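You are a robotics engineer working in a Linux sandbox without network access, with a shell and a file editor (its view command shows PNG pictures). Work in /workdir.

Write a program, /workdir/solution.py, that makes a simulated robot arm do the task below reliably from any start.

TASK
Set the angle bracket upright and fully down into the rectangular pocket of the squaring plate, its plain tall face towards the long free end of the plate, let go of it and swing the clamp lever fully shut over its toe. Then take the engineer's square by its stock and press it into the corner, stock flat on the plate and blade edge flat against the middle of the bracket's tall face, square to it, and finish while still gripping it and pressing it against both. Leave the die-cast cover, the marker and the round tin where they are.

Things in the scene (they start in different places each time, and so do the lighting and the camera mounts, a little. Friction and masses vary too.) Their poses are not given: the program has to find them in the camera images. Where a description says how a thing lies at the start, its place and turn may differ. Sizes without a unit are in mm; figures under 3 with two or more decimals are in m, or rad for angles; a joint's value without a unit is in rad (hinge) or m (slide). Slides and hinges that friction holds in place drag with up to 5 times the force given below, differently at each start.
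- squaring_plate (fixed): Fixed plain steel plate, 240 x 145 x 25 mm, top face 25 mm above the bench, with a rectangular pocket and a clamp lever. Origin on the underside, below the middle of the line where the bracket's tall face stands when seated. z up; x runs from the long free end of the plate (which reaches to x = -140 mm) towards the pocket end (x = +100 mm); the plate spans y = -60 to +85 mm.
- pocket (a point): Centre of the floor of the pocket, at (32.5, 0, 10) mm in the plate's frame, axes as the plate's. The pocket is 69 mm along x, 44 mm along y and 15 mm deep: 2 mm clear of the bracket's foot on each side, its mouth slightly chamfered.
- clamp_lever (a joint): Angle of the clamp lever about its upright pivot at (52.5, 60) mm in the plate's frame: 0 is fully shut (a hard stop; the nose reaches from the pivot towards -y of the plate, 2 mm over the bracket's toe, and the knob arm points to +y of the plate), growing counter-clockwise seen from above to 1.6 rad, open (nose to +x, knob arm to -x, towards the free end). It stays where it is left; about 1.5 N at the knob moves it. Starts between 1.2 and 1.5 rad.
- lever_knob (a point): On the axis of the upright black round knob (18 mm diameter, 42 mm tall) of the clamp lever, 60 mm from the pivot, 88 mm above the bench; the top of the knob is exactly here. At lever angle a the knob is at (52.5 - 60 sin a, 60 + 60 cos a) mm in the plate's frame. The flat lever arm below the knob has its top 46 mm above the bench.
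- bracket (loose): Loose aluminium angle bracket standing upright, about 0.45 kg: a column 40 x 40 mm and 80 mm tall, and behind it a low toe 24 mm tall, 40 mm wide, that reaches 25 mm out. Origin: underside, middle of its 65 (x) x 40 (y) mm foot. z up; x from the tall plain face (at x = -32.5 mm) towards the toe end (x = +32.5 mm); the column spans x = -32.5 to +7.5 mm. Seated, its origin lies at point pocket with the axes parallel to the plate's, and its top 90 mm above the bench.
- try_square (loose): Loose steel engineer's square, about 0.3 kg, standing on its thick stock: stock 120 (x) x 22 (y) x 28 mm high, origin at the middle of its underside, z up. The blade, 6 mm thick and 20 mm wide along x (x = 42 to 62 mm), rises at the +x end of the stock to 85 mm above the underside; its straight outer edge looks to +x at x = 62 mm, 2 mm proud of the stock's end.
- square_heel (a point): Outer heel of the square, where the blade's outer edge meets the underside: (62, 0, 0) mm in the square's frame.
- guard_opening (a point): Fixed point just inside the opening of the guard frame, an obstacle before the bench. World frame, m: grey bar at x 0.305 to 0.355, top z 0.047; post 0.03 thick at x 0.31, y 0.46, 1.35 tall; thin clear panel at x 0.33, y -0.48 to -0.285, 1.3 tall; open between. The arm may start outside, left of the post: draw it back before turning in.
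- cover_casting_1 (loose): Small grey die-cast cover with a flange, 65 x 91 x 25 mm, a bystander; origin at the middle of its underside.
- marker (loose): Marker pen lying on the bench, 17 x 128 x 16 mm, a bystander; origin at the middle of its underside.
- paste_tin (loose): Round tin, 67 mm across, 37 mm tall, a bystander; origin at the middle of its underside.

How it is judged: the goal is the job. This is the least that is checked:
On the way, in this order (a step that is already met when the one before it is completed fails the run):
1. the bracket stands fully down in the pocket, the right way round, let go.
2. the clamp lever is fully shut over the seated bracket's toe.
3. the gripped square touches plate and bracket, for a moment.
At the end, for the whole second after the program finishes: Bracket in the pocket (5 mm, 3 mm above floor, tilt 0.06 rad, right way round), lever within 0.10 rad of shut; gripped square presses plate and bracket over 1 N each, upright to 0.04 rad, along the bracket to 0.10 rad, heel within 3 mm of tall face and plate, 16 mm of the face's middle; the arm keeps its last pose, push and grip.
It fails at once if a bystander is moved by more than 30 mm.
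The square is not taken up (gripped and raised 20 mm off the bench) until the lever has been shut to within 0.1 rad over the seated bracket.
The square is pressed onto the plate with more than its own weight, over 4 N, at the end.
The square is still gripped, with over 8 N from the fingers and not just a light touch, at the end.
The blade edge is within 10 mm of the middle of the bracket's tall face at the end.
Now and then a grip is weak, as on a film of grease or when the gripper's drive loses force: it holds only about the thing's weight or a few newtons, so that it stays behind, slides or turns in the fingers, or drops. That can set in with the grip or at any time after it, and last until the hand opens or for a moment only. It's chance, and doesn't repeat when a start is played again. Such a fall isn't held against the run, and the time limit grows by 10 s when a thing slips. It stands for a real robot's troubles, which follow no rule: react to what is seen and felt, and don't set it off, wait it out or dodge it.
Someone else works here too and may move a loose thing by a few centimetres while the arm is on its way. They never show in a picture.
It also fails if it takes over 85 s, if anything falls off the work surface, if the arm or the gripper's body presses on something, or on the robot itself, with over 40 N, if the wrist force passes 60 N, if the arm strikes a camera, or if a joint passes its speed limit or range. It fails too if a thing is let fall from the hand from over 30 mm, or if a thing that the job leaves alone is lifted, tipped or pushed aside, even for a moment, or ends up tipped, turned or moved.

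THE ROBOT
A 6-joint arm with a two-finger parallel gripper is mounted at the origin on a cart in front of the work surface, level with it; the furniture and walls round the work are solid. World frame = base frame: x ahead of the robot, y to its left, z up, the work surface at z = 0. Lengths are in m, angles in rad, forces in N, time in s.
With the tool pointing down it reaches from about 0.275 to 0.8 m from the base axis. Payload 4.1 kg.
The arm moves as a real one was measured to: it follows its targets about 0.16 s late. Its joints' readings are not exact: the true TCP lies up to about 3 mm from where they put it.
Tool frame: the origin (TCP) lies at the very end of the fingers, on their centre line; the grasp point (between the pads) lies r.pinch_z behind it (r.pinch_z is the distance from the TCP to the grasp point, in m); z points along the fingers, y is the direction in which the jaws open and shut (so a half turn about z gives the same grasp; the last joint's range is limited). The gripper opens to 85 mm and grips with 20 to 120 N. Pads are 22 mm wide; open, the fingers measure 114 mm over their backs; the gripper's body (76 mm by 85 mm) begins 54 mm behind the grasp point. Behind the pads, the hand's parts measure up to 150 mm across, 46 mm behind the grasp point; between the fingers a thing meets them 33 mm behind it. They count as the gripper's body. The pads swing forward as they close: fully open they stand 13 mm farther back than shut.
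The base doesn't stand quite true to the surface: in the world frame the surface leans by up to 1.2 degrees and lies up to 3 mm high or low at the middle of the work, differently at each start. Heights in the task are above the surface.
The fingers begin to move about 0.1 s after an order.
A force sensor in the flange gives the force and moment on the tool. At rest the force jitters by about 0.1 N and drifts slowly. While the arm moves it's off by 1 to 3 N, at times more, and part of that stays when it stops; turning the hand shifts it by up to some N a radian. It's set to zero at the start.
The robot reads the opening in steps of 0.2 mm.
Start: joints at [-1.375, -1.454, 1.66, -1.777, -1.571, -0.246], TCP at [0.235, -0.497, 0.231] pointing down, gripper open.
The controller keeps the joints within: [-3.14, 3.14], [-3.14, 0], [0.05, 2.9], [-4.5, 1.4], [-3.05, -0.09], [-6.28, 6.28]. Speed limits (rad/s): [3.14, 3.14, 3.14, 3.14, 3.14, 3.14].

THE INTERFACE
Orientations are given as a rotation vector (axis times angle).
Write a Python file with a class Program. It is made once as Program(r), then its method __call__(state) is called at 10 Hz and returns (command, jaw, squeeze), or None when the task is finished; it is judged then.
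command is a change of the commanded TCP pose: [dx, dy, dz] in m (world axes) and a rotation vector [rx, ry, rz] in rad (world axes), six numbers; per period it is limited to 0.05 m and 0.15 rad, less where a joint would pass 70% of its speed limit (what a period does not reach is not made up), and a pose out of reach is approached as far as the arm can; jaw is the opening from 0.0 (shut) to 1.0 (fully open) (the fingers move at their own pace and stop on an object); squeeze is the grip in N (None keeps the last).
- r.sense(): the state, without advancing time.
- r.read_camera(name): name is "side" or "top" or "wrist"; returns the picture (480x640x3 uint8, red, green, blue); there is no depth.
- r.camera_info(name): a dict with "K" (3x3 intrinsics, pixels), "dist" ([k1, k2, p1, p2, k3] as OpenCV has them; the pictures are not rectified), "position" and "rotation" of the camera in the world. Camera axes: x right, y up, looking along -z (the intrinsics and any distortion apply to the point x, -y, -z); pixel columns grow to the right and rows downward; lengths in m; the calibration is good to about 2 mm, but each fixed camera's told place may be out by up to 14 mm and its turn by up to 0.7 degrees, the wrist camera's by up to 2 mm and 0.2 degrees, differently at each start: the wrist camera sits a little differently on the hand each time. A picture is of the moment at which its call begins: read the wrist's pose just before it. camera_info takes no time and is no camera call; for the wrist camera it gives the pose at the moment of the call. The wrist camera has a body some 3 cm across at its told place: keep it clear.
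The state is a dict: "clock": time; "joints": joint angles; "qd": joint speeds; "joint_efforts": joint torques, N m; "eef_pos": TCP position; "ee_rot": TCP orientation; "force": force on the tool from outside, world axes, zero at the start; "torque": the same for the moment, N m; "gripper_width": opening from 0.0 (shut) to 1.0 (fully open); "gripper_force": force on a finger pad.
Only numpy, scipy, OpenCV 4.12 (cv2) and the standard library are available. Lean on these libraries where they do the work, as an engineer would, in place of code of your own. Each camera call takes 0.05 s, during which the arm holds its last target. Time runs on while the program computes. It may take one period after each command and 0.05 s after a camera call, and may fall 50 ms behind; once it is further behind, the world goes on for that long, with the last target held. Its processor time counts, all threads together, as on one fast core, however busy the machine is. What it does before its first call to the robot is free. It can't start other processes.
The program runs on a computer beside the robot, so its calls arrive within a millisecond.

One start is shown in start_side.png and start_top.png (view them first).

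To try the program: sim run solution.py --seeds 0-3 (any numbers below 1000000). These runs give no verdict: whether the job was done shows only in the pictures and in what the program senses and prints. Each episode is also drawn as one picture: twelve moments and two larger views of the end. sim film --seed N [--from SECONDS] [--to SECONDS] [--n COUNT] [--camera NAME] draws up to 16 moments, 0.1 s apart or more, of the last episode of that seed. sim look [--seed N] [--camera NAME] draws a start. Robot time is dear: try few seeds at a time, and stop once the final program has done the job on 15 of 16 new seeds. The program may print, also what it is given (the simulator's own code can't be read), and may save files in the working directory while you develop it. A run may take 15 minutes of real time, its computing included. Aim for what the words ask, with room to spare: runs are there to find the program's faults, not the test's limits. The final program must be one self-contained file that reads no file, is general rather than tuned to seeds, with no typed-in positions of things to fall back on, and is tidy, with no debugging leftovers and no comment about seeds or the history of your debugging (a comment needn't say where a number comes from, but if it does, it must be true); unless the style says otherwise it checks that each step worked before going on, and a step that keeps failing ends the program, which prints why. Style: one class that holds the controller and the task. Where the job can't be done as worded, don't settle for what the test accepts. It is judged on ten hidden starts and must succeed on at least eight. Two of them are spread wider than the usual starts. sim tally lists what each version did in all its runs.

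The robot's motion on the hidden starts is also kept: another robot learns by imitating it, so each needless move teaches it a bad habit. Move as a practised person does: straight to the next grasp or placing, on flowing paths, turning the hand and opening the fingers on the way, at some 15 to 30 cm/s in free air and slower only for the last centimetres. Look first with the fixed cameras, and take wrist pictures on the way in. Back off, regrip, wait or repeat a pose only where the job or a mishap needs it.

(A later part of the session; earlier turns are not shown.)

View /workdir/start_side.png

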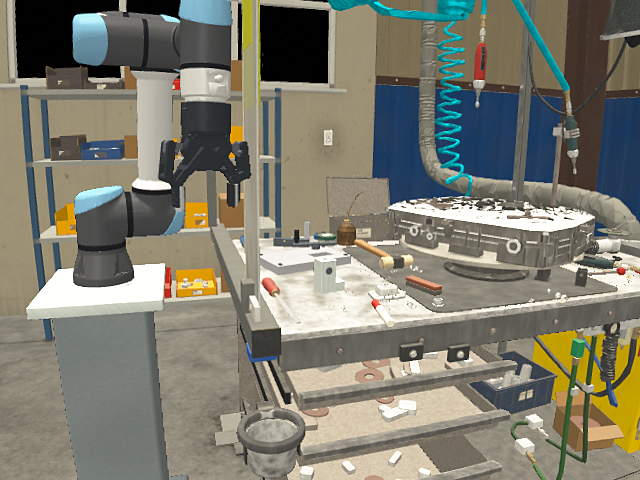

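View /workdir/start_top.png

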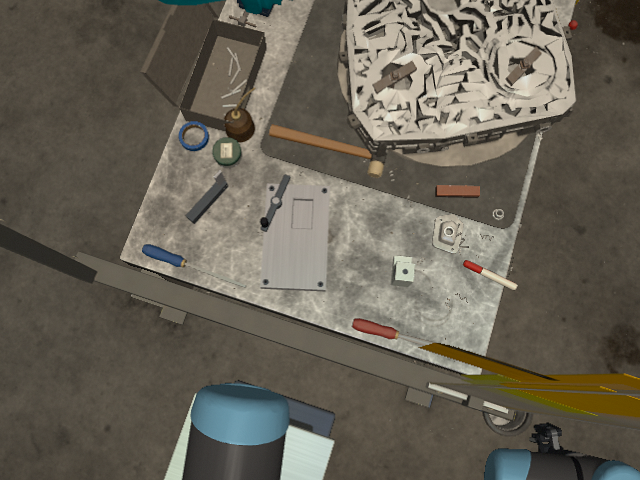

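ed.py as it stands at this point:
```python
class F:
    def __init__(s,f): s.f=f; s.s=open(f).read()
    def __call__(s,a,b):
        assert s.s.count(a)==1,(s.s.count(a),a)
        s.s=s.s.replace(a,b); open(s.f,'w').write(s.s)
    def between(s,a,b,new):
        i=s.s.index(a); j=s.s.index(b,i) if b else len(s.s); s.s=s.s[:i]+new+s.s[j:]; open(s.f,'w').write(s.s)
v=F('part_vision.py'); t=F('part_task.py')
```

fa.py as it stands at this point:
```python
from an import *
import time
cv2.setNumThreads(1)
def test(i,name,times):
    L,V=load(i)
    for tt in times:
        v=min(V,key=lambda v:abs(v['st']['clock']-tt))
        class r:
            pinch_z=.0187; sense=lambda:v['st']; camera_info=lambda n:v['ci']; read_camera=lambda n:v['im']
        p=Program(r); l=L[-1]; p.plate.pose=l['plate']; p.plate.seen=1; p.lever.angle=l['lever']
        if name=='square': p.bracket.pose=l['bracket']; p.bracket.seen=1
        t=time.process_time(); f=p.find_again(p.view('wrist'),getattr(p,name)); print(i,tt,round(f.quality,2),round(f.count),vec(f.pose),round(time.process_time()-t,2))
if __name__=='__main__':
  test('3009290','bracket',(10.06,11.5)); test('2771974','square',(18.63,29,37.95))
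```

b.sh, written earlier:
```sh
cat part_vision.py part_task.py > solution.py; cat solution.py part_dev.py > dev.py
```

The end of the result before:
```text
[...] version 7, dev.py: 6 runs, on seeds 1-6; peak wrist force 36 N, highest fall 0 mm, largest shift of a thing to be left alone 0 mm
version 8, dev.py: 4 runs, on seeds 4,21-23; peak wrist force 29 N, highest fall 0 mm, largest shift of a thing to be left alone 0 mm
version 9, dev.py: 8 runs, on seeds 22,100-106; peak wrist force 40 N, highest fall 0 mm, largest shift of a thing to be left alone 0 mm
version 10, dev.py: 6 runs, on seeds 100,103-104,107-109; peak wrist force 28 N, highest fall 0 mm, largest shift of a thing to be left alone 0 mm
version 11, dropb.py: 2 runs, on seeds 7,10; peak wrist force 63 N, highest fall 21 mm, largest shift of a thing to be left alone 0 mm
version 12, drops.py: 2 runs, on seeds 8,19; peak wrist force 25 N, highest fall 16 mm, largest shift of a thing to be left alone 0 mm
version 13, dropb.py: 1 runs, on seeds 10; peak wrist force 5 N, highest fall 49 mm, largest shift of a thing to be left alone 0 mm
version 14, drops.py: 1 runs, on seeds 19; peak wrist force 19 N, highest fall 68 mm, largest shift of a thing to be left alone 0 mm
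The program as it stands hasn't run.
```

```bash
cd /workdir && sed -n 288,412p part_task.py
```

```bash
cd /workdir && cat reg.py an.py; ls d | wc -l
```

```text
                return
        raise RuntimeError(f"cannot find the {part.name} again")

    def put_down(self):
        """Lower the held part onto what is under it and let go."""
        local = np.linalg.inv(self.plate.pose) @ self.tool() @ self.held.grip
        points = place(local, self.held.part.model.points)
        floor = PLATE_BOX[1, 2] * within(points[:, :2], PLATE_BOX[:, :2], 0).any()
        gap = points[:, 2].min() - floor
        if gap > 5 * MM:
            near = raised(self.leads[-1], 4 * MM - gap)
            yield from self.follow(lambda: [(near, SLOW)], force_limit=8)
        if gap > 1.5 * MM and not self.held.standing:
            yield from self.feel(-Z, 10 * MM, 2.5, speed=0.01)
        self.mishap = None
        yield from self.release()

    def stand_up(self):
        """Turn a part that was picked up lying, and stand it on the plate's free end."""
        part = self.held.part
        spots = [self.plate.pose @ pose(FREE_SPOT, turn * Z) for turn in np.arange(-np.pi, np.pi, 0.2)]
        spots.sort(key=lambda spot: sum(np.linalg.norm(turn_between(now, spot)) for now in (part.pose, self.plate.pose)))
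        fits = self.hand_check(part, self.held.width + 20 * MM)
        spot = next((spot for spot in spots if fits(self.hand_for(spot), spot)), None)
        if spot is None:
            raise RuntimeError(f"there is no room to stand the {part.name} up")
        yield from self.carry(lambda: self.hand_for(raised(spot, 20 * MM)))
        yield from self.hold(4)
        if not self.mishap:
            yield from self.put_down()
            above = at_height(self.leads[-1], 0.15)
            yield from self.follow(lambda: [(above, MEDIUM)])

    # ------------------------------------------------------------ picking and carrying

    def grasps(self, part):
        """Ways to hold a part: (cost, width, tool pose in the part's frame)."""
        if part is self.bracket:
            for turn, cost in ((0, 0), (-np.pi / 2, 0.3), (np.pi / 2, 0.4), (np.pi, 0.7)):
                centre = pose((-12.5 * MM if turn else -10 * MM, 0, 60 * MM), turn * Z)
                for lean in np.radians(np.arange(-60, 61, 4)):
                    depth = self.r.pinch_z - 8 * MM * (abs(lean) > 0.72)
                    yield cost + 0.3 * abs(lean), 40 * MM, centre @ pose(rotvec=lean * Y) @ HAND_DOWN @ pose(depth * Z)
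        elif is_upright(part.pose):
            for along in (4, -6, -18, -30):
                for lean in np.radians(np.arange(-12, 17, 4)):
                    for roll in np.radians(np.arange(0, 37, 3)):
                        height = max(7, 4.5 + 23 * np.sin(roll) + 11 * abs(np.sin(lean)))
                        tip = pose((along * MM, 0, height * MM), -roll * X)
                        yield roll - 0.018 * along, 22 * MM, tip @ pose(rotvec=lean * Y) @ HAND_DOWN
        else:       # a square on its side can only be turned upright by its blade
            for turn in (-np.pi / 2, np.pi / 2):
                for lean in np.radians([-55, -45, -35, 35, 45, 55]):
                    yield 0, 20 * MM, pose((52 * MM, 0, 62 * MM), turn * Z) @ pose(rotvec=lean * Y) @ HAND_DOWN

    def hand_check(self, part, opening):
        """A test of whether the arm and hand are clear of everything, with the part at a given pose."""
        points = np.vstack([box_edges(box, 7 * MM)[:, :3] for box in hand_boxes(opening)])
        others = self.obstacles(part)

        def fits(hand, part_pose):
            if panel_margin(hand) < 0.005 or not 0.3 < place(hand, -WRIST * Z)[0] < 0.78:
                return False
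            placed = place(hand, points)
            if placed[:, 2].min() < place(part_pose, part.model.points)[:, 2].min() + 2 * MM:
                return False
            own = [(part_pose, box) for box in part.model.boxes]
            return not any(within(place(np.linalg.inv(frame), placed), box, 3 * MM).any() for frame, box in others + own)

        return fits

    def choose_grasp(self, part):
        """The most nearly vertical grasp that is clear both here and where the part has to go."""
        options = sorted(self.grasps(part), key=lambda option: option[0] + tilt(part.pose @ option[2] @ HAND_DOWN))
        width = options[0][1]
        fits = self.hand_check(part, width + 20 * MM)
        places = [part.pose]
        if is_upright(part.pose):
            places.append(self.plate.pose @ pose(SEAT) if part is self.bracket else self.corner())
        for _, _, grasp in options:
            if all(fits(where @ grasp, where) for where in places):
                return SimpleNamespace(pose=part.pose, grasp=grasp, width=width)
        raise RuntimeError(f"the hand cannot reach the {part.name} where it lies")

    def take(self, part):
        """Get the part into the fingers, upright."""
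        if not self.held:
            yield from self.pick(part)
        if not self.mishap and not is_upright(part.pose):
            yield from self.stand_up()
            if not self.mishap:
                yield from self.pick(part)

    def pick(self, part):
        """Come down on a part, steering by the wrist camera, and grip it."""
        plan = self.choose_grasp(part)
        self.opening, self.watched = plan.width + 20 * MM, [part]

        def hand(height=None):
            nonlocal plan
            change = difference(plan.pose, part.pose)
            if np.linalg.norm(change[:2]) > 5 * MM or abs(change[5]) > 0.1:
                plan = self.choose_grasp(part)
            grasp = part.pose @ plan.grasp
            return grasp if height is None else at_height(grasp, part.pose[2, 3] + height)

        way = difference(self.leads[-1], hand())
        if np.linalg.norm(way[:3]) < 25 * MM:
            yield from self.follow(lambda: [(hand(), SLOW)], force_limit=14)
        else:
            heights = [(0.16, FAST), (0.115, MEDIUM)][int(np.linalg.norm(way[:2]) < 0.06):]
            yield from self.follow(lambda: [(hand(height), speed) for height, speed in heights])
            yield from self.until_seen(part, lambda: hand(0.115), 0.6 if is_upright(part.pose) else np.inf)
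            aim = part.pose

            def descent():
                change = difference(aim, part.pose)
                if np.linalg.norm(change[:2]) > 8 * MM or abs(change[5]) > 0.15 or part.misses > 2:
                    self.fail("it has been moved")
                return [(hand(0.115), MEDIUM), (raised(hand(), 20 * MM), MEDIUM), (hand(), SLOW)]

            yield from self.follow(descent, force_limit=14)
        yield from self.hold(3)
        if not self.mishap:
            yield from self.close_on(part, plan.width)
```

```text
from an import *
import time
from tv import ids
cv2.setNumThreads(1)
M=dict(plate=plate_model(),bracket=bracket_model(),square=square_model())
if 'top' in sys.argv:
  ims=[(sd,pickle.load(open(f'd/t_{f}.pk','rb'))[0][2:]) for sd,f in ids.items()]
  for f in glob.glob('d/r_*'):
    if f[4:-3] not in ids.values(): V=load(f[4:-3])[1]; ims.append((f[4:-3],(V[0]['ci'],V[0]['im'])))
  for sd,(ci,im) in ims:
    v=make_view(im,ci); o=[sd]; t=time.process_time()
    for n,a in (('plate',((.12,.22),.8)),('bracket',(BENCH_SPAN,)),('square',(BENCH_SPAN,))):
        f=search(v,M[n],pose(BENCH_MIDDLE),*a); o.append(f'{n[0]} q{f.quality:.2f} n{f.count:.0f} {f.pose[0,3]:.2f} {f.pose[1,3]:5.2f} @{heading(f.pose):4.1f} |')
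    print(*o,round(time.process_time()-t,2))
else:
  rng=np.random.default_rng(0); tot={}
  for f in sorted(glob.glob('d/r_*')):
    L,V=load(f[4:-3])
    for n in M:
        # truth: the last tracked pose before the first grip (plate: before the lever)
        if n=='plate': tr=[l for l in L if 'seat' in l['where']][-1]; t0=5; t1=tr['st']['clock']-2
        else:
            c=[l for l in L if l['grip'] is not None and ('seat' if n=='bracket' else 'press') in l['where']]
            if not c: continue
            tr=L[[l is c[0] for l in L].index(True)-1]; t1=tr['st']['clock']; t0=3.6 if n=='bracket' else t1-12
        T=tr[n]; o=[]
        for v in V:
            if v['n']!='wrist' or not t0<v['st']['clock']<t1: continue
            fs=[x for x in v['fits'] if x[0]==n]
            if not fs: continue
            view=make_view(v['im'],v['ci']); view.screens=fs[0][4]
            base=nudged(pose(T[:3,3]*[1,1,0],heading(T)*Z),np.r_[rng.uniform(-.025,.025,2),0,0,0,rng.uniform(-.04,.04)])
            px=project(view,place(base,M[n].points)); sh=np.mean(np.all((px>0)&(px<(640,480)),axis=1))
            if match_quality(view,M[n],base)[1]<(20 if n=='plate' else 40) or (n!='plate' and in_sight(view,place(base,M[n].points),[]).mean()<.75): continue
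            t=time.process_time(); fit=search(view,M[n],base,(.06,.06),.12 if n=='plate' else .5); t=time.process_time()-t
            d=difference(T,fit.pose); ok=np.linalg.norm(d[:2])<.006 and abs(d[5])<.05
            acc=fit.quality>(.55 if n=='plate' else .68) and fit.count>=20
            k=(n,ok,bool(acc)); tot[k]=tot.get(k,0)+1
            o.append(('' if ok else 'X')+f'{fit.quality:.2f}/{fit.count:.0f}')
        print(f[4:-3],n,*o[:14],f'{t:.2f}s')
  print(sorted(tot.items()))
import sys,pickle,glob,os
from solution import *
from mont import mont
np.set_printoptions(precision=1,suppress=True,linewidth=200,floatmode='fixed')
def load(i): 
    f=f'd/r_{i}.pk' if i!='last' else max(glob.glob('d/r_*'),key=os.path.getmtime)
    L,V=pickle.load(open(f,'rb'))
    for v in V:
        if v['im'].ndim<3: v['im']=cv2.imdecode(v['im'],1)
    return L,V
def vec(T): return np.r_[T[:3,3]*1e3,Rotation.from_matrix(T[:3,:3]).as_euler('xyz',degrees=True)]
if __name__=='__main__':
    L,V=load(sys.argv[2]); a,b=(float(x) for x in sys.argv[3:5]) if len(sys.argv)>4 else (0,99)
    if sys.argv[1]=='log':
        for l in L:
            s=l['st']
            if a<=s['clock']<=b: print(f"{s['clock']:.2f} {l['where']:38s}",s['eef_pos']*1e3,(l['target'][:3,3]-s['eef_pos'])*1e3,'F',s['force'],f"w{s['gripper_width']*85:.1f} g{s['gripper_force']:.0f} cpu{l['cpu']*1e3:.0f}")
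    if sys.argv[1]=='fits':
        for v in V:
            s=v['st']
            if a<=s['clock']<=b:
                for n,T,q,c,_ in v['fits']:
                    if n.startswith('held'): T=HAND_DOWN@np.linalg.inv(pose(s['eef_pos'],s['ee_rot']))@T
                    print(f"{s['clock']:.2f} {n:13s} q{q:.2f} n{c:.0f}",vec(T))
    if sys.argv[1]=='pics':
        M=dict(plate=plate_model(),bracket=bracket_model(),square=square_model(),lever=lever_model())
        W=[v for v in V if a<=v['st']['clock']<=b]; n=int(sys.argv[5]) if len(sys.argv)>5 else 12
        W=[W[i] for i in sorted(set(np.linspace(0,len(W)-1,n).round().astype(int)))]; o=[]
        for v in W:
            im=np.clip(v['im']*1.3,0,255).astype('u1'); view=make_view(v['im'],v['ci'])
            for k,(nm,T,q,c,sc) in enumerate(v['fits']):
                m=M[nm.split()[-1]]; view.screens=sc; P=place(T,m.points); P=P[in_sight(view,P,[(T,m.boxes)])]
                for u in project(view,P): cv2.circle(im,tuple(np.rint(u).astype(int).tolist()),1,[(255,0,0),(0,255,0),(255,255,0),(0,255,255)][k%4],-1)
                cv2.putText(im,f'{nm} {q:.2f}',(5,45+20*k),0,.6,(255,255,0),2)
            cv2.putText(im,f"{v['st']['clock']:.2f}",(5,20),0,.7,(255,255,0),2); o.append(im)
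        mont(o,3 if n<=12 else 4,s=1 if n<=12 else .75)
50
```

```bash
cd /workdir && python3 - <<'E'
from ed import *
t("candidates = sweep(view, model, base, span, turns, 5)","candidates = sweep(view, model, base, span, turns, 14 if askew else 6)")
E
sh b.sh; python3 -c "
from fa import *
test('3009290','bracket',(9.14,10.06,11.5,14.25)); test('2771974','square',(18.63,29,37.95))"
```

```text
3009290 9.14 0.61 67 [ 658.6  160.0   48.4   29.9  -89.2 -103.7] 2.45
3009290 10.06 0.61 67 [ 658.6  160.0   48.4   29.9  -89.2 -103.7] 2.53
3009290 11.5 0.64 68 [682.9 -31.8  74.1  36.7 -83.2 -49.1] 2.31
3009290 14.25 0.93 45 [654.0 172.5  35.9 178.5  67.4 -74.3] 2.27
2771974 18.63 0.88 75 [480.1  38.3  24.1  -0.1   0.8  -7.2] 0.7
2771974 29 0.92 85 [479.6  38.2  24.6  -0.0   0.7  -7.1] 0.73
2771974 37.95 0.92 85 [479.8  38.1  24.6  -0.0   0.5  -7.1] 0.75
```

```bash
cd /workdir && python3 an.py pics 3009290 9 14.5 4
```

View /workdir/m.png

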